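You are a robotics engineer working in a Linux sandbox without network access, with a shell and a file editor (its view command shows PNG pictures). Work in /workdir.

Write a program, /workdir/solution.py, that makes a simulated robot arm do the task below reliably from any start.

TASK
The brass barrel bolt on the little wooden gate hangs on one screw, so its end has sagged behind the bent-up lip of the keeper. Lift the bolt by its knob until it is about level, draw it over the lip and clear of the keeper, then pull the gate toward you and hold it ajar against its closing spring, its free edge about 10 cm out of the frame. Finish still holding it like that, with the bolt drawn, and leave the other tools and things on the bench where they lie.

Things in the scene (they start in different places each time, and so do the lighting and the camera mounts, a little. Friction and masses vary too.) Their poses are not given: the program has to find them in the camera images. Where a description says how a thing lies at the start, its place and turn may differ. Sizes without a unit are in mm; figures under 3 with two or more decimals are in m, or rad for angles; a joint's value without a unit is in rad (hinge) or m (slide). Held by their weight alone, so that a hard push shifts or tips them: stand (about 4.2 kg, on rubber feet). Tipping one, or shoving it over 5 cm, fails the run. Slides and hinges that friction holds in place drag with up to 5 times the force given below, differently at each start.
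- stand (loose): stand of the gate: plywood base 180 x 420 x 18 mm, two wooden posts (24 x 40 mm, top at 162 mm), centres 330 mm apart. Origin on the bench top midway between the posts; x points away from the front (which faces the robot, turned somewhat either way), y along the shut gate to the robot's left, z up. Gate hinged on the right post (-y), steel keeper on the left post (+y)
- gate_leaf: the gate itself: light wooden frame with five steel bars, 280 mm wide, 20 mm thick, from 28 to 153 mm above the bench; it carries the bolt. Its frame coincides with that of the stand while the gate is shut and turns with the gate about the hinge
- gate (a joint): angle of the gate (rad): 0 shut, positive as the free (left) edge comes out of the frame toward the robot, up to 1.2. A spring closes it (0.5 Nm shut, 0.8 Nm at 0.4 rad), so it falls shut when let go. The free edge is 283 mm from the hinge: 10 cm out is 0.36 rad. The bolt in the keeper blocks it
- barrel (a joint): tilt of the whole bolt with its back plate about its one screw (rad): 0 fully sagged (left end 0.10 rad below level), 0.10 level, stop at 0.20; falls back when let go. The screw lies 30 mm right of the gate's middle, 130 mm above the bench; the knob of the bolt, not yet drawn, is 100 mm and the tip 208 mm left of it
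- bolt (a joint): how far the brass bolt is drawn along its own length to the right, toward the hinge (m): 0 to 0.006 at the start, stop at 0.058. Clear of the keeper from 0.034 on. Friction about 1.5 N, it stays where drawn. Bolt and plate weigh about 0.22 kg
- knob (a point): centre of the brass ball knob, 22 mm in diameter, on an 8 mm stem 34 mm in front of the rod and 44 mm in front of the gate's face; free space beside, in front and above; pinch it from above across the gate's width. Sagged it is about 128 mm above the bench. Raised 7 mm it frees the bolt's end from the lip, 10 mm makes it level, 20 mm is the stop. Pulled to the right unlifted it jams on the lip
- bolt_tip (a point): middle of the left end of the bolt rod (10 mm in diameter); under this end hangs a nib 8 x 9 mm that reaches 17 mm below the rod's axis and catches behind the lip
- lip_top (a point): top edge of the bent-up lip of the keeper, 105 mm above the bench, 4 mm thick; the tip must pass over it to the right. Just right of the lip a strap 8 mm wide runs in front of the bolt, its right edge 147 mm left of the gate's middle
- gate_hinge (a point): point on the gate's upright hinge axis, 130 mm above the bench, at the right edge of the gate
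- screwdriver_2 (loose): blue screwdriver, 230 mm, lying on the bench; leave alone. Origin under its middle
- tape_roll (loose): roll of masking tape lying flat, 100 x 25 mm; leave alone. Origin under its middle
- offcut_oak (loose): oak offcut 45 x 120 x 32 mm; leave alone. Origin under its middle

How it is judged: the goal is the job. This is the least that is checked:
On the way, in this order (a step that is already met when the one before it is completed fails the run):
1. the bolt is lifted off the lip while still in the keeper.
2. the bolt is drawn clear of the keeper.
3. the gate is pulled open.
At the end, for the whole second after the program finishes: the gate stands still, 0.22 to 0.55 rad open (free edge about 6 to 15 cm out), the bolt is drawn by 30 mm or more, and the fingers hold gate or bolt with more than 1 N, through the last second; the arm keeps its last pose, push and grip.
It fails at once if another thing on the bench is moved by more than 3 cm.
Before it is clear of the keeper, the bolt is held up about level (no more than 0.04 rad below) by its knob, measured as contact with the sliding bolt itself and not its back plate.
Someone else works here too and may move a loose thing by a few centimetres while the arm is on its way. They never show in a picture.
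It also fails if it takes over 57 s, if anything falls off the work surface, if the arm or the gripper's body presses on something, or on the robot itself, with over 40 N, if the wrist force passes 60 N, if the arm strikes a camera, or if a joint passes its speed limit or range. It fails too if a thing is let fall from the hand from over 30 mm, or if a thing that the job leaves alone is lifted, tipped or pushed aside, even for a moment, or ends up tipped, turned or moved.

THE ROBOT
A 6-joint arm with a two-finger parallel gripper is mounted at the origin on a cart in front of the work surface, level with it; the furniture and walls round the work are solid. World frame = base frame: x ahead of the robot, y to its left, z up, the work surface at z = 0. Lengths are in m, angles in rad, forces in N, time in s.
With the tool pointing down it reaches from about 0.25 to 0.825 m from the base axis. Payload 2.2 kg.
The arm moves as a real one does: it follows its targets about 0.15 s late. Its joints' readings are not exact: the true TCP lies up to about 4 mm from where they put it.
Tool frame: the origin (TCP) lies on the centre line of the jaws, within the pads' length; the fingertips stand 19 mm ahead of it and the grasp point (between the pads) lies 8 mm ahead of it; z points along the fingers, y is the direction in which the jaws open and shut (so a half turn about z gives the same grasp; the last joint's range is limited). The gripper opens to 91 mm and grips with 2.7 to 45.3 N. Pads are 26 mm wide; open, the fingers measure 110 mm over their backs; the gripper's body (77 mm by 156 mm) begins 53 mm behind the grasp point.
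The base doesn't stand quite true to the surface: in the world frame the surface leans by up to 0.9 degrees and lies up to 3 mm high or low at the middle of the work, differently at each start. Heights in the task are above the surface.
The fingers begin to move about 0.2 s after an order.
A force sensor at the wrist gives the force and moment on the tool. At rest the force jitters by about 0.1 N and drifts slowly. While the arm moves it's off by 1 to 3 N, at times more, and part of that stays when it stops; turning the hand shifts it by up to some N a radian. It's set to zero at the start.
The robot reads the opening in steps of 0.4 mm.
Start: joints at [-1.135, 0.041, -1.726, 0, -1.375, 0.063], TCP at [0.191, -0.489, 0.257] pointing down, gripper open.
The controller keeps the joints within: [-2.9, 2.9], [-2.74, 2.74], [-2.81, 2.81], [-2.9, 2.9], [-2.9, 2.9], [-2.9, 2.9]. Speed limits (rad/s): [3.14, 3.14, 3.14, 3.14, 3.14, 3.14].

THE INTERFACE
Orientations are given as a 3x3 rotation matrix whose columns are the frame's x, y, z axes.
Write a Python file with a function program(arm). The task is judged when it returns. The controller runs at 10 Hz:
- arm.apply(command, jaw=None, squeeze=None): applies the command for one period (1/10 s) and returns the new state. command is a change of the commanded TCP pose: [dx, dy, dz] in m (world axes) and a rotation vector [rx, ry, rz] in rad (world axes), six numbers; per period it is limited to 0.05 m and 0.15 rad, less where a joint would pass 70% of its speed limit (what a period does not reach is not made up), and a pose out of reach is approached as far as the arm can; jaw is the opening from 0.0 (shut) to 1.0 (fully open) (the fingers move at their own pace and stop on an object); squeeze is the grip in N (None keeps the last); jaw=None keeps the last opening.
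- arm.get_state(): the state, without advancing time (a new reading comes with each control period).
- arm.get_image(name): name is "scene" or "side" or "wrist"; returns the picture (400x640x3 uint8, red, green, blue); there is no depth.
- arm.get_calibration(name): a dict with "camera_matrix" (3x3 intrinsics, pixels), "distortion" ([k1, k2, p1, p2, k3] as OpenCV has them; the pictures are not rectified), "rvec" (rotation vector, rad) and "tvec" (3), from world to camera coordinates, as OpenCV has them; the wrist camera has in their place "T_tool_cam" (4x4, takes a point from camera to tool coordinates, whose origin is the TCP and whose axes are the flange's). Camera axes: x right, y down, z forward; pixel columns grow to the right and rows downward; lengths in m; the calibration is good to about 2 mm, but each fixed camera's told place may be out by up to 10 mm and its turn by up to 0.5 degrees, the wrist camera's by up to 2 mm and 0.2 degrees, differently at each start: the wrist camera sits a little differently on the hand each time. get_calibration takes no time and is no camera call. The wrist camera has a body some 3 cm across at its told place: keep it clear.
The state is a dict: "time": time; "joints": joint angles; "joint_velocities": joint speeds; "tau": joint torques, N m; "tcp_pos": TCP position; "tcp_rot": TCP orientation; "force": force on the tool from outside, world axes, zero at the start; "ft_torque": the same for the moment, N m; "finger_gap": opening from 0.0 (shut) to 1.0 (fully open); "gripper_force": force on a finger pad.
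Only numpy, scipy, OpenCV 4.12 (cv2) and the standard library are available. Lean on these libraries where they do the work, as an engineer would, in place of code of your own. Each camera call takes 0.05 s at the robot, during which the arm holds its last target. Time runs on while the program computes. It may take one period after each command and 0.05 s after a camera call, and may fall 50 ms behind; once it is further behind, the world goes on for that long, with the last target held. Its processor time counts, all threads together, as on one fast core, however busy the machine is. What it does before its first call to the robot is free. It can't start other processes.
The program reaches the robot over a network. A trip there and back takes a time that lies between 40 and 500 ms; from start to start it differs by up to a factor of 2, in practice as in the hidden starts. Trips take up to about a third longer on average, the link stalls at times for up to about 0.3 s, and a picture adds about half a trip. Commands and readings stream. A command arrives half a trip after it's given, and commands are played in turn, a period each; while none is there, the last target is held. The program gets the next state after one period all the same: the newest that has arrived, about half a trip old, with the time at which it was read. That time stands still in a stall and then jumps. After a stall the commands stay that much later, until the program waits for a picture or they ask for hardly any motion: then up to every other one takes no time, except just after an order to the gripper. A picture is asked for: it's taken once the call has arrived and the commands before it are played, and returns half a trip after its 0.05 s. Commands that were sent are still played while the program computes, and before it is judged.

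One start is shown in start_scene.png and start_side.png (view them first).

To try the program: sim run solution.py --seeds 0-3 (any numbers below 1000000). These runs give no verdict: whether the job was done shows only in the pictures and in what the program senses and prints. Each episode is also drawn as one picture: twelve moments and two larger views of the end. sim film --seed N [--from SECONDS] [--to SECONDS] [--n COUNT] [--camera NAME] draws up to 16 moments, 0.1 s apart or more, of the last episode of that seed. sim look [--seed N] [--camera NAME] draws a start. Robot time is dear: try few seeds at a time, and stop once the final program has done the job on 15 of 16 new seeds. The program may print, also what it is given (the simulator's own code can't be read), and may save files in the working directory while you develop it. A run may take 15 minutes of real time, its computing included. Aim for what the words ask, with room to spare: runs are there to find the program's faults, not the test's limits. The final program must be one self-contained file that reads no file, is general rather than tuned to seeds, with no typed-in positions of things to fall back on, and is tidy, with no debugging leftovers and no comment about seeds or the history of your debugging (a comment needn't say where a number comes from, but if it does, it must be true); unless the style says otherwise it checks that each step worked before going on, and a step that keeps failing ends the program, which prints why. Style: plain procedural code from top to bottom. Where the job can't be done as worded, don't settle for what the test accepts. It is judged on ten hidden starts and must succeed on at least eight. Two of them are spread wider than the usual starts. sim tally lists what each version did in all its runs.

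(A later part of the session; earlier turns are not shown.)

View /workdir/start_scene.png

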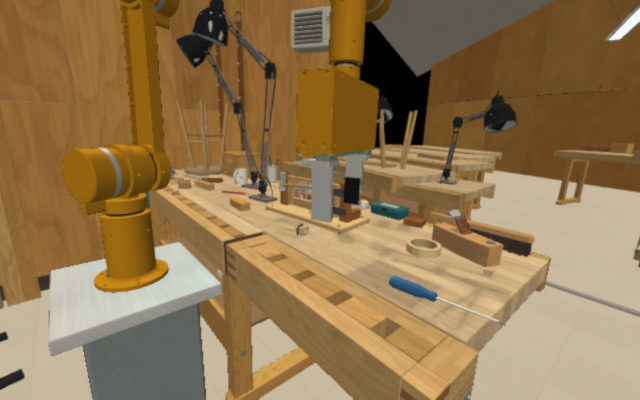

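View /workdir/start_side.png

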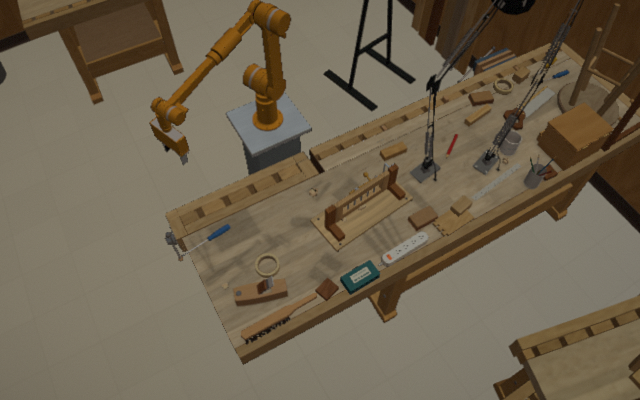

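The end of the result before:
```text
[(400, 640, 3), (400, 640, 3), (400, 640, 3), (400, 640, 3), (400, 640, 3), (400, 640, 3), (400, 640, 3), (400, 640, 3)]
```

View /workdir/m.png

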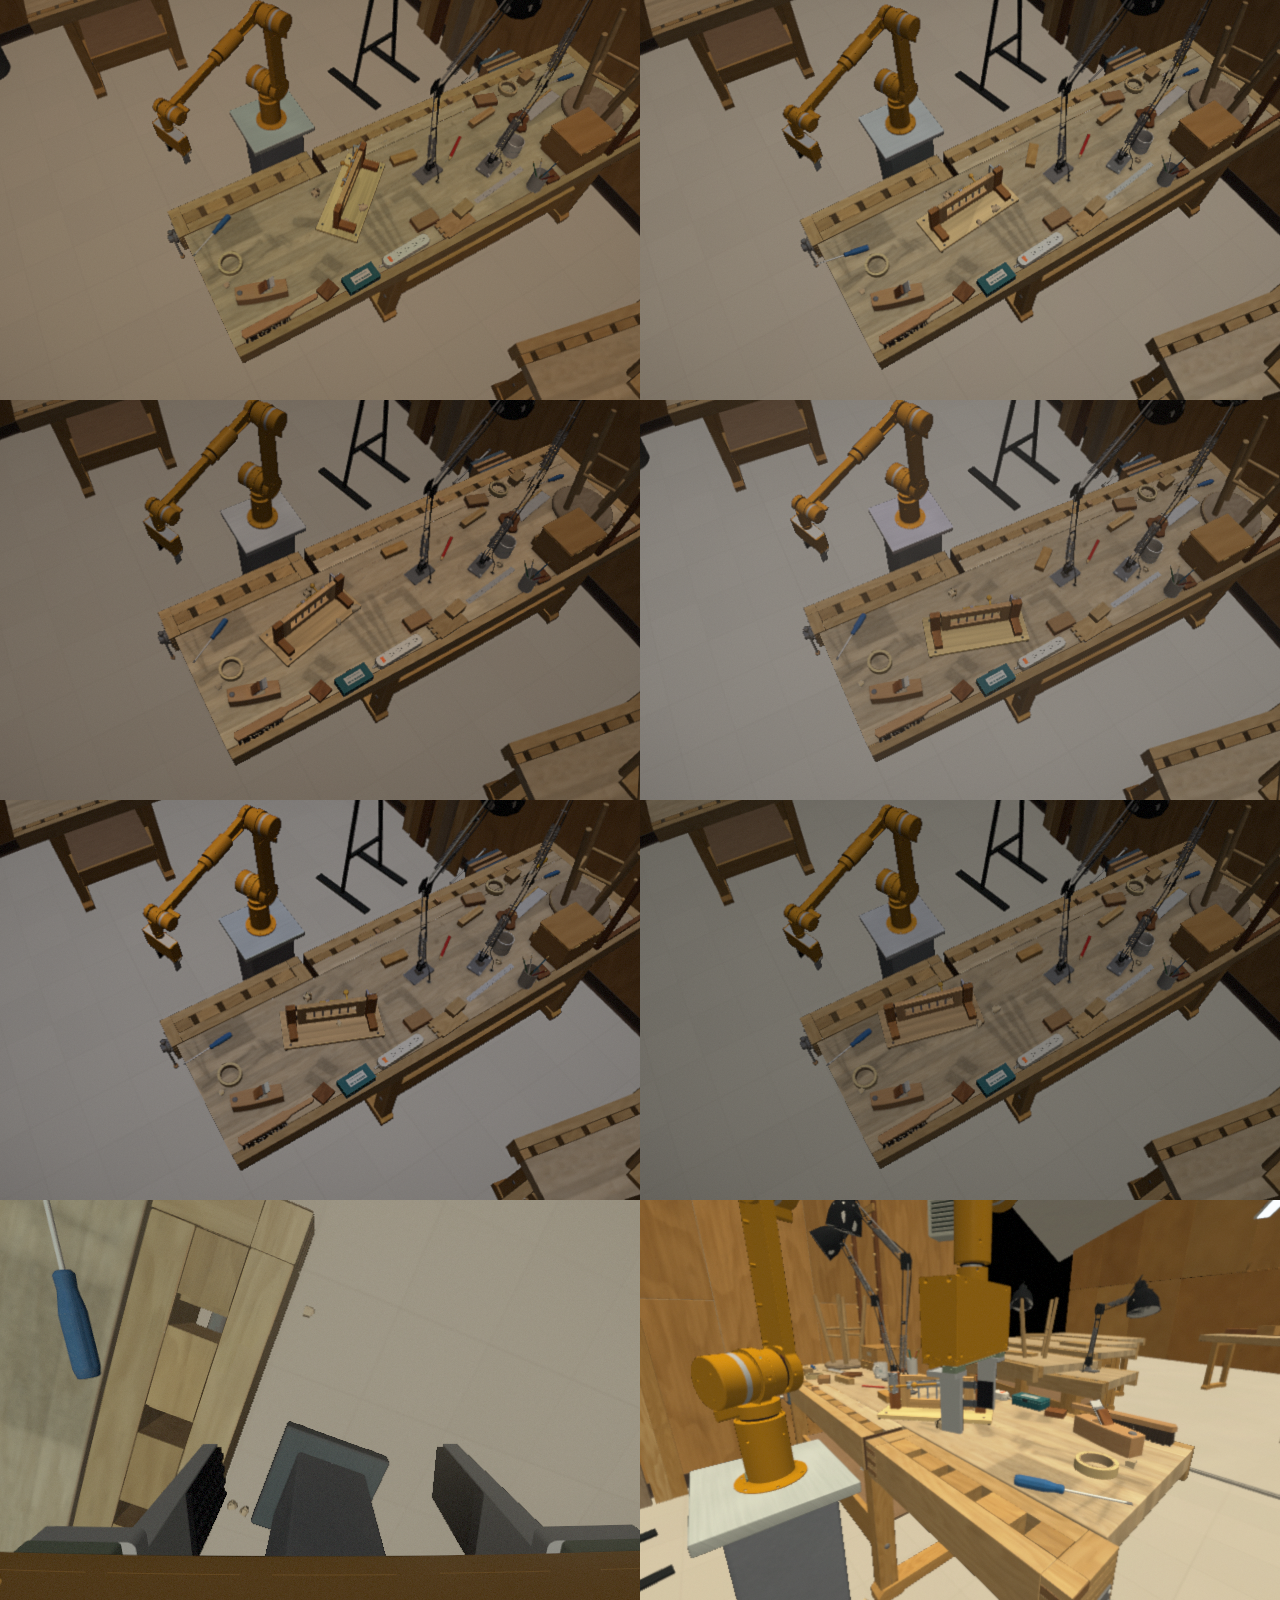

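```bash
cd /workdir; mkdir -p d; cat > e0.py <<'E'
import numpy as np, cv2
def program(arm):
    np.set_printoptions(precision=4,suppress=True)
    print(arm.get_state())
    for n in ("scene","side","wrist"):
        c=arm.get_calibration(n); print(n,c)
        if 'rvec' in c:
            R=cv2.Rodrigues(np.array(c['rvec']))[0]; print(-R.T@c['tvec'])
            for px in [(365,205),(352,195),(325,215),(310,215),(425,172),(432,82),(487,163),(360,275),(424,217),(313,190)]:
                r=R.T@np.r_[cv2.undistortPoints(np.array([[px]],float),np.array(c['camera_matrix']),np.array(c['distortion'])).ravel(),1]
                o=-R.T@c['tvec']; print(px,o-r*o[2]/r[2])
E
sim run e0.py --seeds 0
```

```text
seed 0: ran (1.3 s)
  peaks (forces smoothed over 0.04 s; joint_speed as a share of its limit): {'wrist_N': 0.01, 'joint_speed': 0.0}
  printed:
    {'time': 0.0, 'joints': array([-1.1354,  0.0416, -1.727 ,  0.0001, -1.3746,  0.0626]), 'joint_velocities': array([ 0.0016, -0.0009, -0.0036, -0.0009, -0.0023,  0.0002]), 'tau': array([ -0.0459, -19.5088,  12.8022,  -0.4845,  -0.0131,   0.0053]), 'tcp_pos': array([ 0.1911, -0.4886,  0.2567]), 'tcp_rot': array([[ 0.3642, -0.9313, -0.0006],
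           [-0.9313, -0.3642,  0.0016],
           [-0.0017, -0.    , -1.    ]]), 'force': array([0., 0., 0.]), 'ft_torque': array([-0.    , -0.0005,  0.0003]), 'gripper_force': 0.0, 'finger_gap': 1.0001752080595707}
    scene {'camera_matrix': array([[293.5109,   0.    , 316.1479],
           [  0.    , 293.5109, 197.2214],
           [  0.    ,   0.    ,   1.    ]]), 'distortion': array([0.0079, 0.    , 0.    , 0.    , 0.    ]), 'rvec': array([ 1.7315, -0.6668,  0.4571]), 'tvec': array([-0.43  ,  0.1976,  0.7307])}
    [-0.0854 -0.7873  0.3616]
    (365, 205) [0.8382 0.0004 0.    ]
    (352, 195) [0.9254 0.1565 0.    ]
    (325, 215) [0.6322 0.0261 0.    ]
    (310, 215) [0.5922 0.0694 0.    ]
    (425, 172) [ 1.6666  0.2023 -0.    ]
    (432, 82) [-3.5092 -2.6981  0.    ]
    (487, 163) [2.2419 0.0448 0.    ]
    (360, 275) [ 0.3882 -0.3685  0.    ]
    (424, 217) [ 0.8635 -0.2573  0.    ]
    (313, 190) [0.868  0.3824 0.    ]
    side {'camera_matrix': array([[506.1813,   0.    , 313.6101],
           [  0.    , 506.1813, 192.8559],
           [  0.    ,   0.    ,   1.    ]]), 'distortion': array([-0.0972,  0.    ,  0.    ,  0.    ,  0.    ]), 'rvec': array([ 2.2617,  1.2994, -0.3946]), 'tvec': array([-0.2215, -0.3314,  2.4267])}
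    [ 1.5106 -0.6165  1.84  ]
    (365, 205) [0.6207 0.1505 0.    ]
    (352, 195) [0.5492 0.1299 0.    ]
    (325, 215) [ 0.5769 -0.0235  0.    ]
    (310, 215) [ 0.5448 -0.0784  0.    ]
    (425, 172) [0.611  0.4808 0.    ]
    (432, 82) [0.171  0.8629 0.    ]
    (487, 163) [ 0.7147  0.7608 -0.    ]
    (360, 275) [ 0.8838 -0.0461  0.    ]
    (424, 217) [0.7978 0.334  0.    ]
    (313, 190) [ 0.441  -0.0034  0.    ]
    wrist {'camera_matrix': array([[378.1495,   0.    , 315.0581],
           [  0.    , 378.1495, 202.5167],
           [  0.    ,   0.    ,   1.    ]]), 'distortion': array([-0.0418,  0.    ,  0.    ,  0.    ,  0.    ]), 'T_tool_cam': array([[-0.0005, -0.9628, -0.2703,  0.0724],
           [ 1.    , -0.0005, -0.0001, -0.0073],
           [-0.    , -0.2703,  0.9628, -0.1317],
           [ 0.    ,  0.    ,  0.    ,  1.    ]])}
1 run
```

```bash
cd /workdir; cat > e1.py <<'E'
import numpy as np, cv2, pickle, time
from scipy.spatial.transform import Rotation as Ro
def rot(yaw,pitch):
    return Ro.from_euler('ZY',[yaw,-pitch]).as_matrix()@np.diag([1.,-1,-1])
def program(arm):
    np.set_printoptions(precision=4,suppress=True)
    s=arm.get_state(); cur=[s['tcp_pos'].copy(),s['tcp_rot'].copy()]
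    out=[]
    def go(p,R):
        d=np.array(p)-cur[0]; w=Ro.from_matrix(R@cur[1].T).as_rotvec()
        n=int(max(np.linalg.norm(d)/0.025,np.linalg.norm(w)/0.07,4))+1
        u=np.diff((1-np.cos(np.linspace(0,np.pi,n+1)))/2)
        for k in u: arm.apply(np.r_[d*k,w*k])
        cur[:]=[np.array(p),R]
        for i in range(10):
            s=arm.apply(np.zeros(6))
            if len(out)<2: print(s['time'],s['tcp_pos']-p,s['force'])
        im=arm.get_image('wrist'); s=arm.get_state()
        print('img',s['time'],s['tcp_pos']-p,s['joints'],s['force'])
        out.append((im,s))
    go([0.36,0.03,0.36],rot(0,0.6))
    side=arm.get_image('side'); scene=arm.get_image('scene')
    go([0.5,0.03,0.38],rot(0,0.27))
    go([0.47,0.13,0.25],rot(0,0.6))
    go([0.53,0.18,0.25],rot(0.1,0.))
    go([0.53,0.18,0.2],rot(0.1,0.))
    pickle.dump((out,side,scene,{n:arm.get_calibration(n) for n in('wrist','side','scene')}),open('d/e1.pkl','wb'))
    I=[o[0] for o in out]+[scene]
    cv2.imwrite('m.png',np.vstack([np.hstack(I[i:i+2]) for i in range(0,6,2)])[...,::-1])
E
sim run e1.py --seeds 0
```

View /workdir/m.png

```text
seed 0: ran (14.72 s, 0.07 s of it while the program computed)
  peaks (forces smoothed over 0.04 s; joint_speed as a share of its limit): {'wrist_N': 1.29, 'joint_speed': 0.46}
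  printed:
    2.2667 [-0.0106 -0.0284 -0.0035] [-2.1201  0.0331 -0.3804]
    2.3333 [-0.0079 -0.0188 -0.0014] [-1.4832  0.3903 -0.9189]
    2.4667 [-0.0041 -0.0057  0.0003] [-1.7733 -0.161  -0.9737]
    2.575 [-0.0021 -0.0014  0.0002] [-1.7271 -0.7578 -0.8857]
    2.6583 [-0.0014 -0.0006 -0.0004] [-1.5381 -0.7593 -1.1309]
    2.7667 [-0.0008 -0.0007 -0.0011] [-1.5612 -0.6223 -1.3602]
    2.8583 [-0.0006 -0.0008 -0.0014] [-1.8157 -0.9564 -1.1268]
    2.9667 [-0.0005 -0.0008 -0.0016] [-1.6631 -0.8112 -0.9984]
    3.0667 [-0.0004 -0.0007 -0.0016] [-1.5245 -0.7555 -1.189 ]
    3.175 [-0.0002 -0.0005 -0.0006] [-1.662  -0.9984 -1.3604]
    img 3.6333 [ 0.0001 -0.0002  0.0007] [ 0.3056 -0.9031 -2.292  -0.1849 -1.1795  0.3257] [-1.9783 -0.8866 -1.1974]
    5.25 [-0.086   0.0012 -0.0081] [-2.1149 -2.5791 -0.2532]
    5.3667 [-0.0513  0.001  -0.0034] [-2.3696 -0.798  -0.3342]
    5.475 [-0.0199  0.001  -0.0003] [-0.8927 -0.8594 -0.1236]
    5.575 [-0.0029  0.0008  0.0001] [-1.1704 -0.7631 -0.0522]
    5.6667 [0.0017 0.0008 0.0001] [-1.3333 -0.8172 -0.4716]
    5.7667 [0.001  0.0008 0.0005] [-1.9571 -0.8901 -0.4058]
    5.875 [0.0005 0.0004 0.0006] [-1.9497 -0.7947 -0.5388]
    5.975 [0.0003 0.0001 0.0007] [-1.9462 -0.8835 -0.5235]
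    6.0667 [ 0.0002 -0.0001  0.0009] [-2.0049 -0.5948 -0.5658]
    6.175 [ 0.0002 -0.0003  0.001 ] [-2.0306 -0.6412 -0.6885]
    img 6.65 [ 0.0001 -0.0004  0.0011] [ 0.1468 -0.2405 -1.7698 -0.0404 -1.3429  0.1508] [-1.9628 -0.6481 -0.8082]
    img 8.8083 [ 0.0001 -0.0003  0.0008] [ 0.4839 -0.4458 -2.2796 -0.3765 -0.7981  0.6782] [-1.7687 -0.9053 -0.7794]
    img 11.2333 [ 0.0001 -0.0004  0.0008] [ 0.3856  0.131  -1.6433 -0.0005 -1.3658  0.2858] [-2.3014 -0.839  -0.0476]
    img 13.2167 [ 0.0001 -0.0004  0.0007] [ 0.3856  0.1632 -1.7074 -0.0005 -1.2698  0.2858] [-2.2502 -0.7665 -0.0083]
seed 0 drawn, picture: /workdir/pics/film_2_0.png
1 run
```

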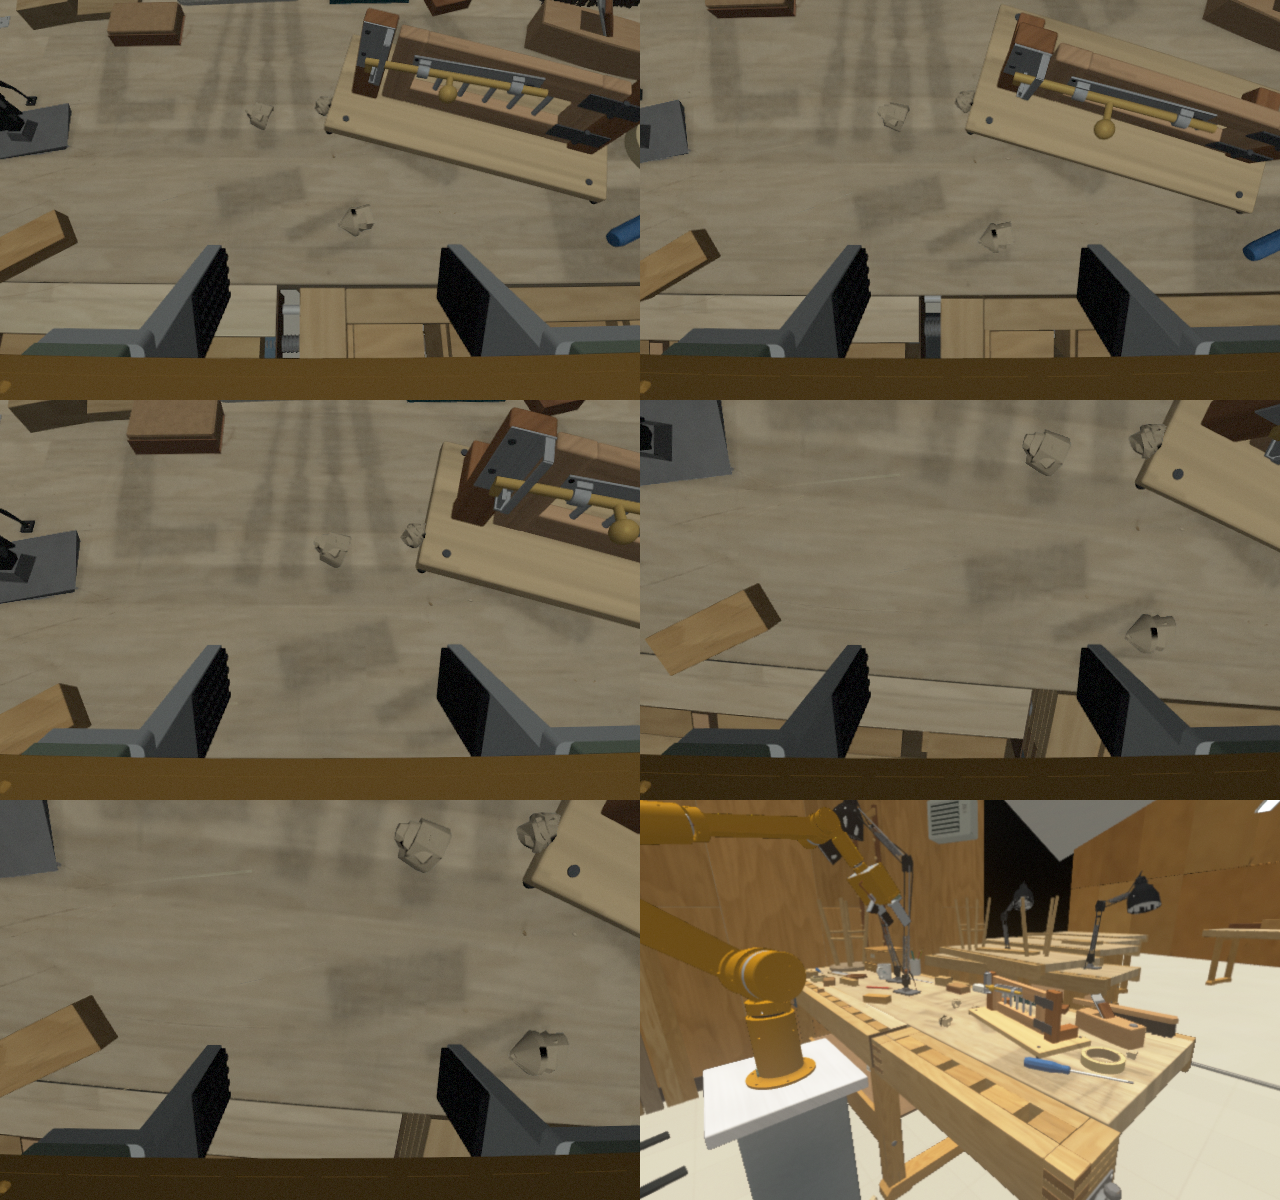

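```bash
cd /workdir; python3 -c "
import cv2,numpy as np,pickle
o,side,scene,c=pickle.load(open('d/e1.pkl','rb'))
cv2.imwrite('m.png',np.vstack([cv2.resize(o[i][0][:220,310:],None,fx=4,fy=4,interpolation=cv2.INTER_CUBIC) for i in (0,1)])[...,::-1]*1.5)"
```

View /workdir/m.png

```text
[ WARN:0@0.069] global loadsave.cpp:1063 imwrite_ Unsupported depth image for selected encoder is fallbacked to CV_8U.
```

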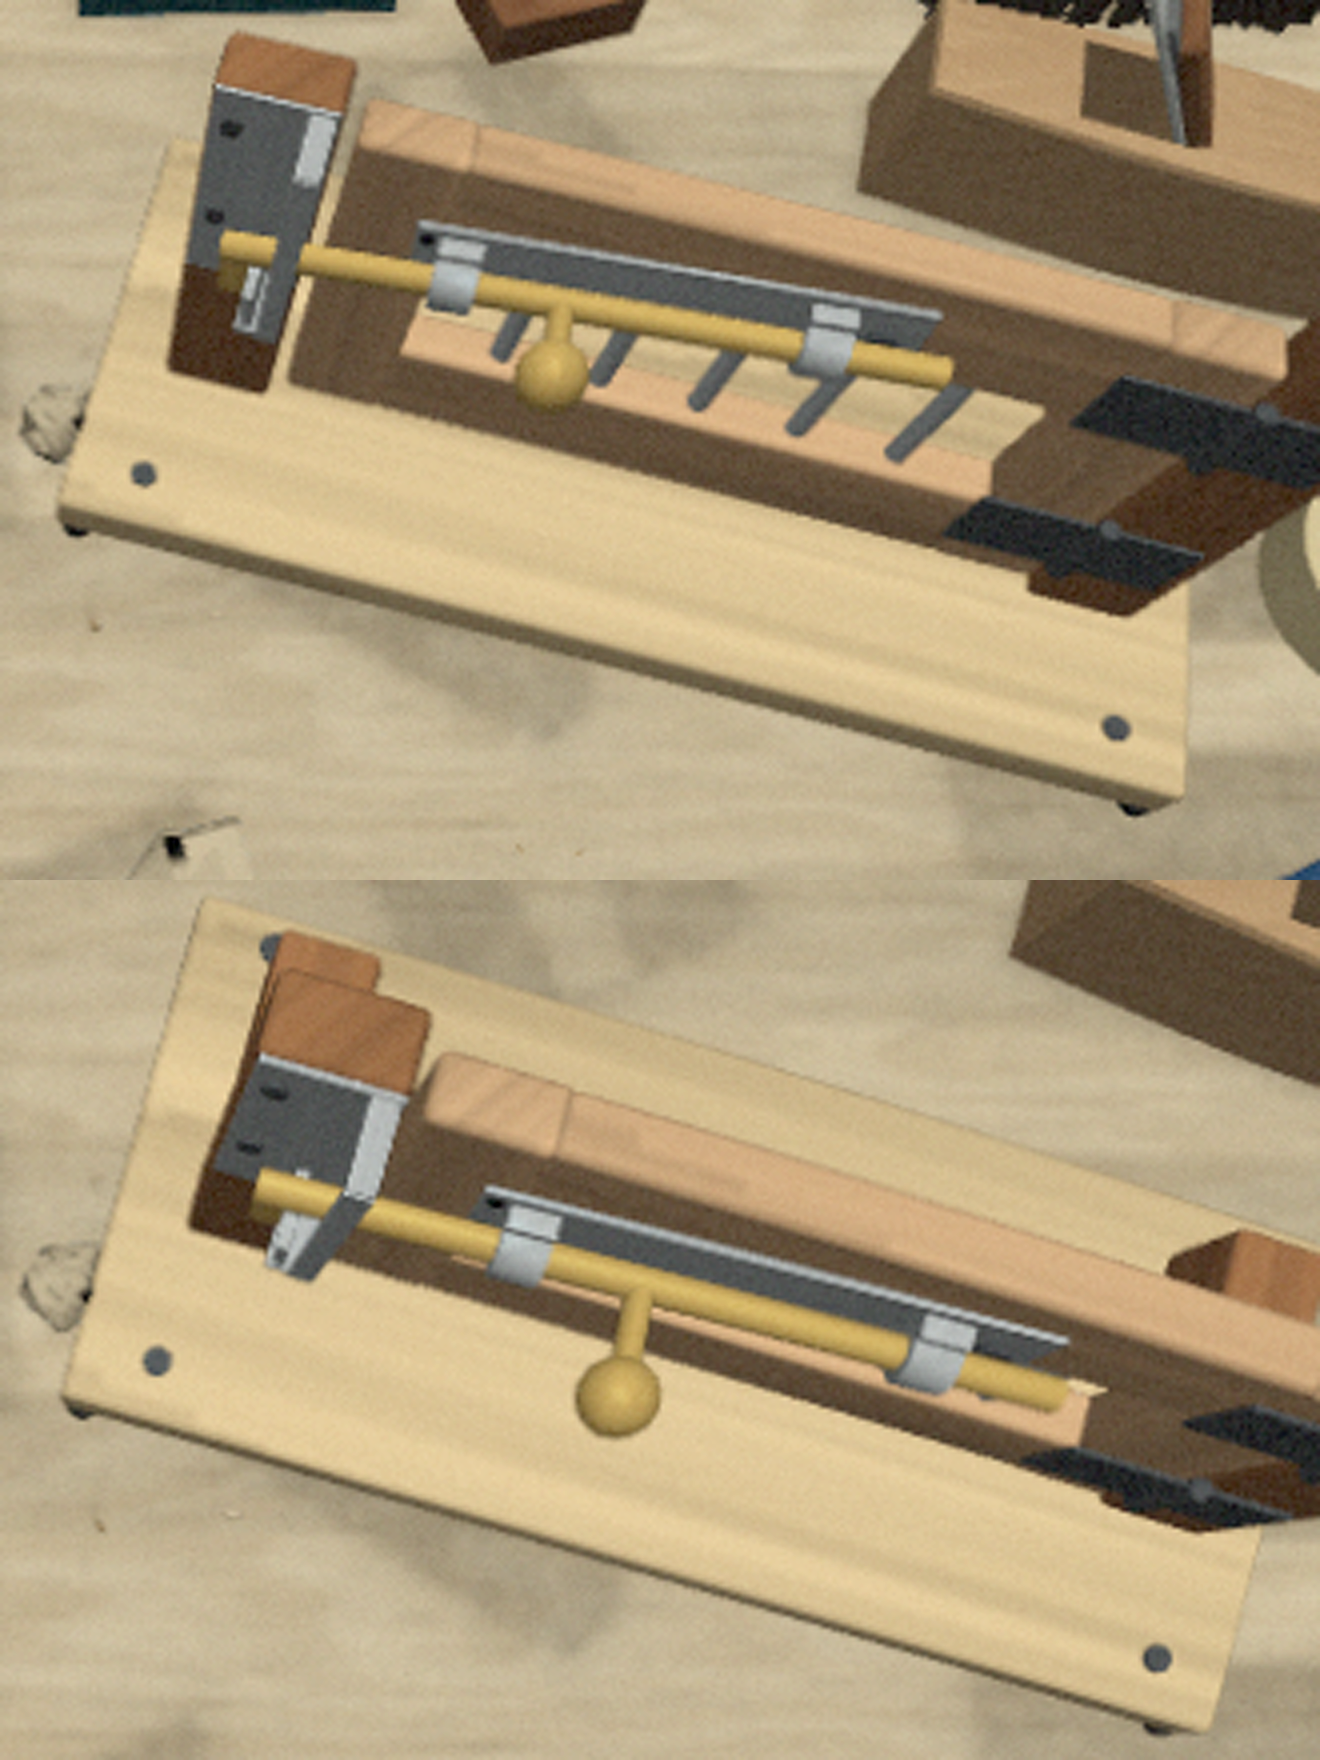

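```bash
cd /workdir; cat > t1.py <<'E'
import cv2,numpy as np,pickle
np.set_printoptions(precision=1,suppress=True)
o,side,scene,c=pickle.load(open('d/e1.pkl','rb')); c=c['wrist']
def ray(i,p):
    s=o[i][1];T=np.eye(4);T[:3,:3]=s['tcp_rot'];T[:3,3]=s['tcp_pos'];T=T@c['T_tool_cam']
    px=((p[0]+.5)/4-.5+310,(p[1]-880*i+.5)/4-.5)
    r=T[:3,:3]@np.r_[cv2.undistortPoints(np.array([[px]]),c['camera_matrix'],c['distortion']).ravel(),1]
    return T[:3,3],r/np.linalg.norm(r)
def tri(a,b):
    A=0;B=0
    for i,p in enumerate((a,b)):
        q,r=ray(i,p);M=np.eye(3)-np.outer(r,r);A=A+M;B=B+M@q
    return np.linalg.solve(A,B)
F=dict(sl=((144,473),(157,1360)),sr=((1116,727),(1157,1658)),knob=((551,373),(618,1395)),tip=((222,245),(260,1184)),tail=((950,372),(1064,1395)),
bl=((60,497),(64,1388)),br=((1183,787),(1208,1728)),postbl=((232,33),(283,968)),postbr=((356,60),(431,1014)),postfl=((217,86),(261,1056)),postfr=((345,114),(411,1096)),
gl=((368,100),(445,1050)),gjb=((479,124),(574,1090)),gjf=((472,171),(556,1157)),pl=((421,222),(486,1189)),pr=((940,315),(1067,1340)),c1=((462,248),(535,1219)),c2=((836,316),(948,1332)),h1=((1267,411),(1267,411+880)),h2=((1108,529),(1200,1489)),pb=((168,367),(189,1226)))
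P={k:tri(*v) for k,v in F.items()}
y=P['sl']-P['sr'];y[2]=0;y/=np.linalg.norm(y);x=np.cross(y,[0,0,1]);R=np.c_[x,y,[0,0,1]]
O=(P['sl']+P['sr'])/2;O[2]=0;O+=x*(x@((P['gjb']+P['gjf'])/2-O))
print(O*1000,np.arctan2(x[1],x[0]))
for k in P: print(k,R.T@(P[k]-O)*1000)
im=cv2.GaussianBlur(o[1][0],(3,3),0);h=cv2.cvtColor(im,cv2.COLOR_RGB2HSV)
for n,p in dict(knob=(618,1385),knobedge=(618,1425),rod=(760,1315),base=(500,1450),post=(340,1030),postf=(230,1215),gate=(800,1190),gatef=(400,1160),bench=(300,1650),steel=(300,1130)).items():
    u,v=p[0]//4+310,(p[1]-880)//4;print(n,im[v,u],h[v,u])
E
python3 t1.py
```

```text
[ 647.7 -197.6    0. ] -0.28063980309555575
sl [-54.7 181.1  18.8]
sr [ -54.7 -181.1   16.3]
knob [-55.4  64.1 129.9]
tip [-21.1 170.  109.7]
tail [-21.3 -51.7 131.9]
bl [-72.1 208.6  16.9]
br [ -73.5 -203.3   19.8]
postbl [ 13.5 181.9 160.5]
postbr [ 12.  144.  162.2]
postfl [-10.1 181.2 162.8]
postfr [ -8.7 143.1 161.8]
gl [  9.7 137.  150.9]
gjb [  8.4 103.3 152.8]
gjf [ -8.4 102.4 151.2]
pl [-12.6 112.4 130.2]
pr [-11.5 -41.9 142.8]
c1 [-15.5  97.5 126.9]
c2 [-16.6 -13.6 137.5]
h1 [  78.4 -200.6   29.8]
h2 [ -11.9 -142.6   67.2]
pb [ -9.1 183.4  21.9]
knob [143 122  70] [ 21 130 143]
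knobedge [107  90  51] [ 21 133 107]
rod [141 122  70] [ 22 128 141]
base [146 130  98] [ 20  84 146]
post [106  75  48] [ 14 140 106]
postf [45 32 20] [ 14 142  45]
gate [142 117  86] [ 17 101 142]
gatef [64 53 37] [ 18 108  64]
bench [131 121  99] [ 21  62 131]
steel [54 56 55] [75  9 56]
```

```bash
cd /workdir; cat > solution.py <<'E'
"""Lift a sagging barrel bolt by its knob, draw it, and hold the gate ajar.

The wrist camera finds the brass bolt by its colour and outline. The hand pinches
the knob and moves as one piece with the bolt: about the bolt's screw, along the
rod, and about the gate's hinge. Poses are 4x4 matrices; units are m, rad, N, s.
"""
import cv2
import numpy as np
from scipy.ndimage import gaussian_filter1d, map_coordinates
from scipy.optimize import least_squares
from scipy.spatial.transform import Rotation

# Bolt frame: origin in the knob, x toward the gate, y along the rod to its tip.
KNOB_RADIUS = 0.011
ROD_RADIUS = 0.005
ROD_AXIS = np.array([0.034, 0.0, -0.008])
ROD_TAIL, ROD_TIP = -0.115, 0.108

# Stand frame: x away from the robot, y to the left, z up from the bench.
SCREW = np.array([-0.020, -0.030, 0.130])
SCREW_TO_KNOB = np.array([-0.034, 0.100, 0.008])
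HINGE = np.array([-0.013, -0.143, 0.0])

# States of the mechanism: barrel tilt, bolt travel, gate angle.
LEVEL = 0.10
SAGGED = np.array([0.0, 0.003, 0.0])
LIFTED = np.array([0.12, 0.003, 0.0])
DRAWN = np.array([0.12, 0.048, 0.0])
AJAR = np.array([0.12, 0.048, 0.36])

# The hand.
GRASP_AHEAD = 0.008     # from the TCP to the point between the pads
JAW_SPAN = 0.091
LEAN = 0.2              # leaning toward the robot lets the camera see the rod
HOVER = 0.07            # over the knob, with the fingertips above the posts
LIGHT_GRIP, FIRM_GRIP = 8.0, 35.0
SURVEY_VIEWS = [(0.46, 0.0), (0.46, -0.35), (0.46, 0.25), (0.36, 0.0)]  # reach, bearing
SURVEY_HEIGHT, SURVEY_LEAN = 0.45, 0.5

PERIOD = 0.1
MIN_MATCH = 0.45
TOUCH_FORCE, JAM_FORCE = 10.0, 22.0
ATTEMPTS = 3
LAST_START = 30.0       # a later attempt would not end within the time allowed


# ---------------------------------------------------------------- geometry

def shift(offset):
    pose = np.eye(4)
    pose[:3, 3] = offset
    return pose


def turn(axis, angle):
    pose = np.eye(4)
    pose[:3, :3] = Rotation.from_euler(axis, angle).as_matrix()
    return pose


def transform(pose, points):
    return points @ pose[:3, :3].T + pose[:3, 3]


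def unit(vector):
    return vector / np.linalg.norm(vector)


def difference(start, goal):
    """Translation and rotation vector, in world axes, from one pose to another."""
    rotation = Rotation.from_matrix(goal[:3, :3] @ start[:3, :3].T)
    return np.r_[goal[:3, 3] - start[:3, 3], rotation.as_rotvec()]


def distance(a, b):
    return np.linalg.norm(a[:3, 3] - b[:3, 3])


def bolt_in_stand(mechanism):
    tilt, travel, angle = mechanism
    gate = shift(HINGE) @ turn("z", angle) @ shift(-HINGE)
    barrel = shift(SCREW) @ turn("x", tilt - LEVEL)
    return gate @ barrel @ shift(SCREW_TO_KNOB - [0, travel, 0])


def hand_leaning(lean):
    return turn("y", -lean) @ turn("x", np.pi)


def hand_on(bolt):
    """The tool pose that has the knob between the pads."""
    return bolt @ hand_leaning(LEAN) @ shift([0, 0, -GRASP_AHEAD])


def tool_pose(state):
    pose = shift(state["tcp_pos"])
    pose[:3, :3] = state["tcp_rot"]
    return pose


# ------------------------------------------------------------------ vision

def take_view(arm):
    """A wrist picture as a map of yellowness, with the camera's pose and lens.

    The map is a log colour ratio, so the light's strength and tint only offset it.
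    """
    image = arm.get_image("wrist").astype(np.float32)
    lens = arm.get_calibration("wrist")
    red, green, blue = cv2.split(np.log(cv2.GaussianBlur(image, (0, 0), 1.0) + 10))
    return {"yellow": 2 * green - red - blue,
            "camera": tool_pose(arm.get_state()) @ np.array(lens["T_tool_cam"]),
            "matrix": np.array(lens["camera_matrix"]),
            "distortion": np.array(lens["distortion"])}


def project(view, points):
    local = transform(np.linalg.inv(view["camera"]), points)
    pixels, _ = cv2.projectPoints(local, np.zeros(3), np.zeros(3),
                                  view["matrix"], view["distortion"])
    return pixels.reshape(-1, 2)


def bolt_template(yaw, cell):
    """The bolt's shape from above, centred on the knob; columns are x, rows y."""
    half = int(0.14 / cell)
    rows, columns = np.mgrid[-half:half + 1, -half:half + 1] * cell
    x = columns * np.cos(yaw) + rows * np.sin(yaw)
    y = rows * np.cos(yaw) - columns * np.sin(yaw)
    knob = np.hypot(x, y) < KNOB_RADIUS
    rod = (abs(x - ROD_AXIS[0]) < ROD_RADIUS) & (y > ROD_TAIL) & (y < ROD_TIP)
    stem = (abs(y) < 0.004) & (x > 0) & (x < ROD_AXIS[0])
    return (knob | rod | stem).astype(np.float32)


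def search_bolt(view):
    """Rough pose of the sagged bolt, by template matching in a plan view, or None."""
    cell, size = 0.0025, (260, 400)
    sagged = bolt_in_stand(SAGGED)
    corner = np.array([0.25, -0.5, sagged[2, 3] + ROD_AXIS[2] / 2])
    to_camera = np.linalg.inv(view["camera"])
    plan_to_ray = np.c_[to_camera[:3, :2] * cell, transform(to_camera, corner)]
    maps = cv2.initUndistortRectifyMap(view["matrix"], view["distortion"],
                                       np.linalg.inv(plan_to_ray), np.eye(3), size, cv2.CV_32FC1)
    plan = cv2.remap(view["yellow"] - np.median(view["yellow"]), *maps, cv2.INTER_LINEAR)
    # Far outside the field of view the lens model folds back into the picture.
    plan *= cv2.warpPerspective(np.ones_like(view["yellow"]), view["matrix"] @ plan_to_ray,
                                size, flags=cv2.WARP_INVERSE_MAP)

    best_score, best = MIN_MATCH, None
    for yaw in np.arange(-1.2, 1.21, 0.05):
        shape = bolt_template(yaw, cell)
        window = cv2.dilate(shape, cv2.getStructuringElement(cv2.MORPH_ELLIPSE, (9, 9)))
        window /= window.sum()
        share = (shape * window).sum()
        kernel = window * (shape - share) / np.sqrt(share * (1 - share))
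        variance = cv2.filter2D(plan ** 2, -1, window) - cv2.filter2D(plan, -1, window) ** 2
        match = cv2.filter2D(plan, -1, kernel) / np.sqrt(variance + 0.04 ** 2)
        _, score, _, (column, row) = cv2.minMaxLoc(match)
        if score > best_score:
            knob = [corner[0] + column * cell, corner[1] + row * cell, sagged[2, 3]]
            best_score, best = score, shift(knob) @ turn("z", yaw) @ turn("x", -LEVEL)
    return best


def bolt_outline(view, bolt):
    """Points on the bolt's silhouette (bolt frame), their outward normals and parts."""
    eye = transform(np.linalg.inv(bolt), view["camera"][:3, 3])
    along = np.array([0.0, 1.0, 0.0])
    outline = []
    u = unit(np.cross(along, eye))
    v = unit(np.cross(eye, u))
    for angle in np.linspace(0.6, 2 * np.pi - 0.6, 30):     # leaves out the stem
        normal = u * np.cos(angle) + v * np.sin(angle)
        outline.append((KNOB_RADIUS * normal, normal, "knob"))
    side = unit(np.cross(along, eye - ROD_AXIS))
    top = np.cross(side, along)
    for y in np.linspace(ROD_TAIL + 0.005, ROD_TIP - 0.005, 30):
        for normal in (side, -side):
            outline.append((ROD_AXIS + y * along + ROD_RADIUS * normal, normal, "rod"))
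    for y in (ROD_TAIL, ROD_TIP):
        for angle in np.linspace(-0.5, 0.5, 6):
            rim = ROD_RADIUS * (top * np.cos(angle) + side * np.sin(angle))
            outline.append((ROD_AXIS + y * along + rim, np.sign(y) * along, "end"))
    return [np.array(column) for column in zip(*outline)]


def fit_bolt(view, bolt):
    """Fit the bolt's place and yaw to the edges of the brass; None if it isn't there."""
    for reach in (10, 6, 4):
        points, normals, parts = bolt_outline(view, bolt)
        pixels = project(view, transform(bolt, points))
        outward = project(view, transform(bolt, points + 0.001 * normals)) - pixels
        outward /= np.linalg.norm(outward, axis=1, keepdims=True)

        steps = np.arange(-reach, reach + 0.1, 0.25)
        samples = pixels[:, None] + outward[:, None] * steps[:, None]
        profiles = map_coordinates(view["yellow"], [samples[..., 1], samples[..., 0]],
                                   order=1, mode="nearest")
        fall = -gaussian_filter1d(profiles, 3, order=1, mode="nearest") / 0.25
        edges = pixels + outward * steps[fall.argmax(axis=1), None]
        in_picture = np.all((edges > 2) & (edges < np.flip(view["yellow"].shape) - 3), axis=1)
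        seen = in_picture & (fall.max(axis=1) > 0.02)
        if seen.sum() < 30:
            return None

        def adjusted(change):
            place = bolt[:3, 3]
            return shift(place + change[:3]) @ turn("z", change[3]) @ shift(-place) @ bolt

        def misfit(change):
            """Pixel errors; the last unknown is how far blur spreads the brass."""
            model = project(view, transform(adjusted(change), points))
            return (((model - edges) * outward).sum(axis=1) + change[4]) * seen

        fit = least_squares(misfit, np.zeros(5), loss="cauchy", f_scale=reach / 5,
                            x_scale=[0.001, 0.001, 0.003, 0.01, 1], max_nfev=15)
        bolt = adjusted(fit.x)
    agree = seen & (abs(fit.fun) < 1.5)
    if agree[parts == "knob"].mean() < 0.5 or agree[parts == "rod"].mean() < 0.4:
        return None
    return bolt


def find_bolt(arm):
    view = take_view(arm)
    rough = search_bolt(view)
    return None if rough is None else fit_bolt(view, rough)


# ------------------------------------------------------------------ motion
# `target` is the pose last commanded; these functions update it in place.

def wait(arm, seconds, **grip):
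    """Hold the target; returns the mean force over the last few periods."""
    states = [arm.apply(np.zeros(6), **grip) for _ in range(round(seconds / PERIOD))]
    return np.mean([state["force"] for state in states[-3:]], axis=0)


def settle(arm, target):
    """Wait until fresh readings show the arm at rest at its target."""
    before = arm.get_state()
    for _ in range(20):
        state = arm.apply(np.zeros(6))
        error = difference(tool_pose(state), target)
        there = np.linalg.norm(error[:3]) < 0.003 and np.linalg.norm(error[3:]) < 0.02
        still = distance(tool_pose(before), tool_pose(state)) < 0.0003
        if there and still and state["time"] > before["time"]:
            return True
        before = state
    return False


def follow(arm, target, path, seconds, force_limit):
    """Run smoothly along path(0..1); raises if the force changes by over the limit."""
    rest_force = np.array(arm.get_state()["force"])
    for phase in np.linspace(0, np.pi, int(seconds / PERIOD) + 2)[1:]:
        pose = path((1 - np.cos(phase)) / 2)
        state = arm.apply(difference(target, pose))
        target[:] = pose
        force = np.linalg.norm(state["force"] - rest_force)
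        if force > force_limit:
            raise RuntimeError(f"the hand met {force:.0f} N of resistance")


def move(arm, target, goal, speed=0.2, force_limit=np.inf):
    """Go straight to a pose, and make up for what the controller left out."""
    for _ in range(2):
        start = target.copy()
        change = difference(start, goal)

        def line(share):
            pose = shift(start[:3, 3] + share * change[:3])
            pose[:3, :3] = Rotation.from_rotvec(share * change[3:]).as_matrix() @ start[:3, :3]
            return pose

        seconds = max(np.linalg.norm(change[:3]) / speed, np.linalg.norm(change[3:]) / 0.6, 0.4)
        follow(arm, target, line, seconds, force_limit)
        if settle(arm, target):
            return
        target[:] = tool_pose(arm.get_state())
        if np.isfinite(force_limit):
            break
    raise RuntimeError("the arm did not reach its target")


# ----------------------------------------------------------------- the job

def survey(arm, target):
    """Look over the bench from high up until the bolt is seen."""
    for reach, bearing in SURVEY_VIEWS:
        place = turn("z", bearing) @ shift([reach, 0, SURVEY_HEIGHT])
        move(arm, target, place @ hand_leaning(SURVEY_LEAN), speed=0.25)
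        bolt = find_bolt(arm)
        if bolt is not None:
            return bolt
    raise RuntimeError("the bolt is not to be seen on the bench")


def hover(arm, target, bolt):
    """Stand over the knob until a new picture finds it where it was expected."""
    for _ in range(4):
        move(arm, target, shift([0, 0, HOVER]) @ hand_on(bolt))
        seen = find_bolt(arm)
        if seen is not None and distance(seen, bolt) < 0.012:
            return seen
        bolt = survey(arm, target) if seen is None else seen
    raise RuntimeError("the pictures do not agree on where the knob is")


def pinch_knob(arm, target, bolt):
    """Lower the open jaws round the knob and grip it; returns the bolt's pose."""
    move(arm, target, hand_on(bolt), speed=0.045, force_limit=TOUCH_FORCE)
    view = take_view(arm)
    seen = fit_bolt(view, bolt)
    if seen is None or distance(seen, bolt) > 0.008:
        raise RuntimeError("the knob is not midway between the open jaws")
    if distance(hand_on(seen), target) > 0.001:
        move(arm, target, hand_on(seen), speed=0.02, force_limit=TOUCH_FORCE)

    free_force = wait(arm, 0.3, jaw=0.0, squeeze=LIGHT_GRIP)
    for _ in range(30):
        if arm.apply(np.zeros(6))["finger_gap"] * JAW_SPAN < 2 * KNOB_RADIUS + 0.006:
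            break
    # Give way sideways if one pad has met the knob before the other.
    for _ in range(3):
        push = (wait(arm, 0.5) - free_force) @ target[:3, 1]
        if abs(push) < 3.0:
            break
        move(arm, target, target @ shift([0, np.sign(push) * 0.0007, 0]))
    wait(arm, 0.8, jaw=0.0, squeeze=FIRM_GRIP)
    check_grip(arm)
    return seen


def check_grip(arm):
    state = arm.get_state()
    gap = state["finger_gap"] * JAW_SPAN
    if abs(gap - 2 * KNOB_RADIUS) > 0.004 or state["gripper_force"] < 3.0:
        raise RuntimeError(f"the knob is not in the grip (jaws {gap * 1000:.0f} mm apart)")


def work_bolt(arm, target, stand, start, goal, seconds):
    """Take the mechanism from one state to the next, and see that the bolt came along."""
    def path(share):
        return hand_on(stand @ bolt_in_stand(start + share * (goal - start)))

    follow(arm, target, path, seconds, JAM_FORCE)
    if not settle(arm, target):
        raise RuntimeError("the bolt holds the hand back")
    check_grip(arm)
    expected = stand @ bolt_in_stand(goal)
    seen = fit_bolt(take_view(arm), expected)
    if seen is None or distance(seen, expected) > 0.006:
        raise RuntimeError("the bolt has not followed the hand")


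def program(arm):
    target = tool_pose(arm.get_state())
    bolt = survey(arm, target)
    bolt = hover(arm, target, bolt)
    bolt = pinch_knob(arm, target, bolt)
    stand = target @ np.linalg.inv(hand_on(bolt_in_stand(SAGGED)))
    work_bolt(arm, target, stand, SAGGED, SAGGED, 0.1)
    work_bolt(arm, target, stand, SAGGED, LIFTED, 1.5)
    work_bolt(arm, target, stand, LIFTED, DRAWN, 3.5)
    work_bolt(arm, target, stand, DRAWN, AJAR, 3.5)
    wait(arm, 1.0)
E
cat > t2.py <<'E'
from solution import *
import pickle,time
np.set_printoptions(precision=4,suppress=True)
o,side,scene,c=pickle.load(open('d/e1.pkl','rb'))
class A:
    def __init__(s,im,st): s.im,s.st=im,st
    def get_image(s,n): return s.im
    def get_state(s): return s.st
    def get_calibration(s,n): return c[n]
V=[]
for im,st in o[:4]:
    t=time.process_time();v=take_view(A(im,st));r=search_bolt(v);t1=time.process_time()
    V.append(np.clip(v['yellow']*500+30,0,255).astype('u1'))
    if r is None: print(None);continue
    b=fit_bolt(v,r);print(t1-t,time.process_time()-t1,r[:3,3],None if b is None else (b[:3,3],np.arctan2(b[1,0],b[0,0])))
cv2.imwrite('m.png',np.vstack([np.hstack(V[:2]),np.hstack(V[2:])]))
E
python3 t2.py
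```

View /workdir/m.png

```text
0.5356622010000001 0.01603862899999986 [ 0.6075 -0.1225  0.1283] (array([ 0.6116, -0.1201,  0.1291]), np.float64(-0.28467506190550546))
0.5197542629999998 0.016248188000000052 [ 0.61   -0.1225  0.1283] (array([ 0.613 , -0.1223,  0.1257]), np.float64(-0.2824296031441717))
0.5136910430000001 0.018851871000000298 [ 0.6075 -0.1225  0.1283] (array([ 0.6086, -0.1183,  0.1317]), np.float64(-0.2871991719984279))
None
```

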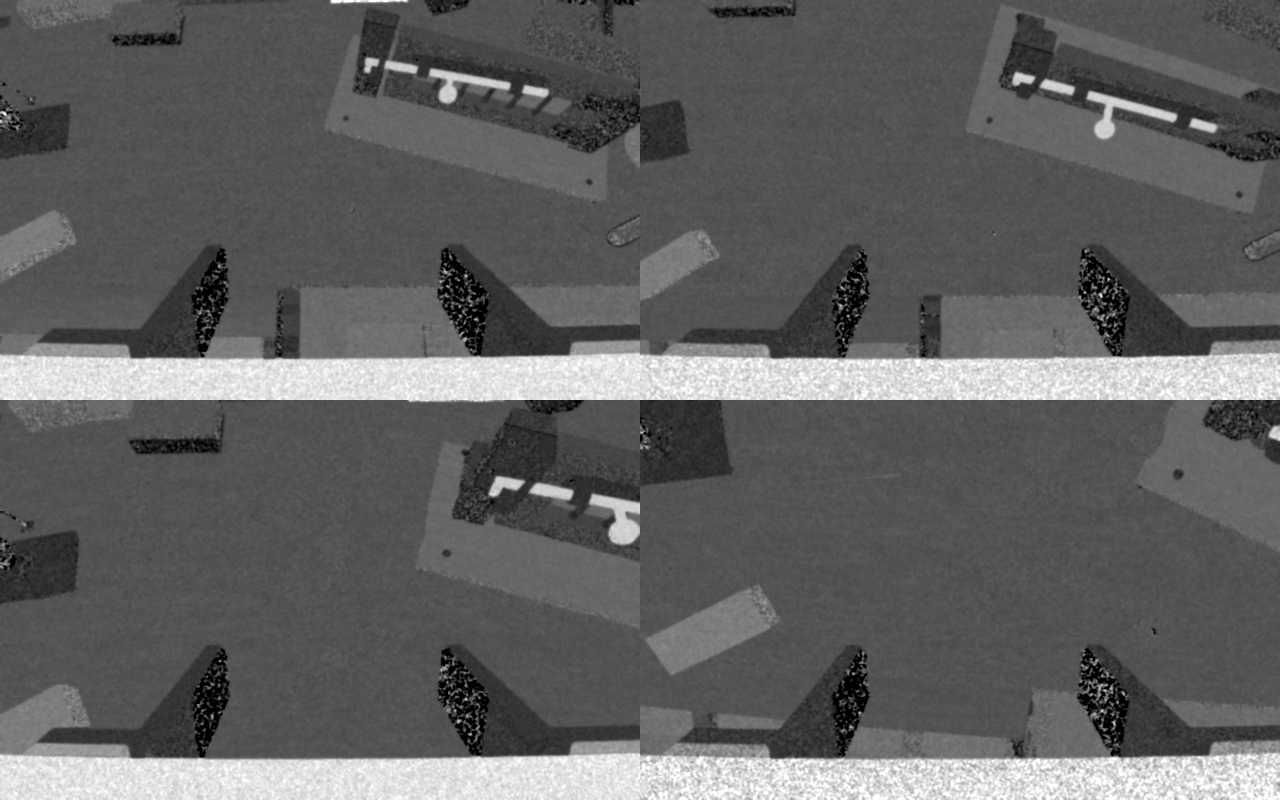

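```bash
cd /workdir; python3 - <<'E'
s=open('solution.py').read()
s=s.replace('arm.get_image("wrist").astype','arm.get_image("wrist")[:FREE_ROWS].astype')
s=s.replace('PERIOD = 0.1\n',"PERIOD = 0.1\nFREE_ROWS = 340         # below these the wrist camera sees the gripper's body\n")
open('solution.py','w').write(s)
E
cat > wrap.py <<'E'

import pickle as _p, os as _os
_prog,_fit,_tv,_follow=program,fit_bolt,take_view,follow
_L=dict(states=[],fits=[],marks=[])
class _A:
    def __init__(s,a): s.a=a
    def apply(s,c,**k):
        st=s.a.apply(c,**k); _L['states'].append((np.array(c),st)); return st
    def get_image(s,n):
        _L['im']=s.a.get_image(n); return _L['im']
    def __getattr__(s,n): return getattr(s.a,n)
def fit_bolt(view,bolt):
    b=_fit(view,bolt); st=_L['arm'].get_state()
    q=bolt if b is None else b
    _L['fits'].append((_L['im'],st,bolt,b,project(view,transform(q,bolt_outline(view,q)[0]))))
    print('t%.1f'%st['time'],'NONE' if b is None else '',q[:3,3]*1000,'yaw%.3f'%np.arctan2(q[1,0],q[0,0]),'inhand',transform(np.linalg.inv(tool_pose(st)),q[:3,3])*1000,'F',q[:3,:3].T@st['force'],'gap%.1f g%.1f'%(st['finger_gap']*91,st['gripper_force']))
    return b
def program(arm):
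    np.set_printoptions(precision=1,suppress=True)
    _L['arm']=arm; _L['cal']={n:arm.get_calibration(n) for n in('wrist','side','scene')}
    try: _prog(_A(arm))
    finally:
        del _L['arm']
        n='d/r%d.pkl'%(int(abs(_L['cal']['wrist']['T_tool_cam'][0][3])*1e9)%100000)
        _L['side']=arm.get_image('side');_L['scene']=arm.get_image('scene')
        _p.dump(_L,open(n,'wb')); print(n)
E
cat > show.py <<'E'
import pickle,sys,cv2,numpy as np
L=pickle.load(open(sys.argv[1],'rb'));I=[]
for im,st,b0,b,px in L['fits']:
    im=im[...,::-1].copy()
    for p in px: cv2.circle(im,tuple(int(round(v)) for v in p),1,(0,0,255) if b is None else (0,255,0),-1)
    cv2.putText(im,'%.1f'%st['time'],(5,390),0,.7,(255,255,255));I.append(im)
I+=[L['side'][...,::-1],L['scene'][...,::-1]]
while len(I)%3:I.append(I[0]*0)
cv2.imwrite('m.png',np.vstack([np.hstack(I[i:i+3]) for i in range(0,len(I),3)]))
E
cat solution.py wrap.py > dbg.py; sim run dbg.py --seeds 0; python3 show.py $(ls -t d/r*|head -1)
```

View /workdir/m.png

```text
seed 0: stopped at 22.02 s: the program stopped with an error, or used up its computing time (22.02 s, 1.23 s of it while the program computed)
  peaks (forces smoothed over 0.04 s; joint_speed as a share of its limit): {'wrist_N': 12.97, 'joint_speed': 0.3}
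  printed:
    Traceback (most recent call last):
      File "/workdir/dbg.py", line 390, in program
        try: _prog(_A(arm))
             ~~~~~^^^^^^^^^
      File "/workdir/dbg.py", line 366, in program
        work_bolt(arm, target, stand, SAGGED, LIFTED, 1.5)
        ~~~~~~~~~^^^^^^^^^^^^^^^^^^^^^^^^^^^^^^^^^^^^^^^^^
      File "/workdir/dbg.py", line 351, in work_bolt
        raise RuntimeError("the bolt holds the hand back")
    RuntimeError: the bolt holds the hand back
    t4.2  [ 613.3 -121.1  127.8] yaw-0.282 inhand [-21.  121.  356.9] F [-1.6 -1.2 -1.1] gap91.0 g0.0
    t7.7  [ 610.8 -123.5  129.7] yaw-0.280 inhand [-15.7  -4.2  74.8] F [-1.5 -0.8 -0.8] gap91.0 g0.0
    t10.2  [ 610.1 -124.7  126.5] yaw-0.281 inhand [-1.5  0.6 12. ] F [-1.6 -1.3 -0.5] gap91.0 g0.0
    t17.3  [ 610.  -125.4  126.2] yaw-0.282 inhand [-0.5  1.3  8.8] F [-1.9 -6.1  1.4] gap20.3 g35.0
    d/r60433.pkl
seed 0 drawn, picture: /workdir/pics/film_3_0.png
1 run
```

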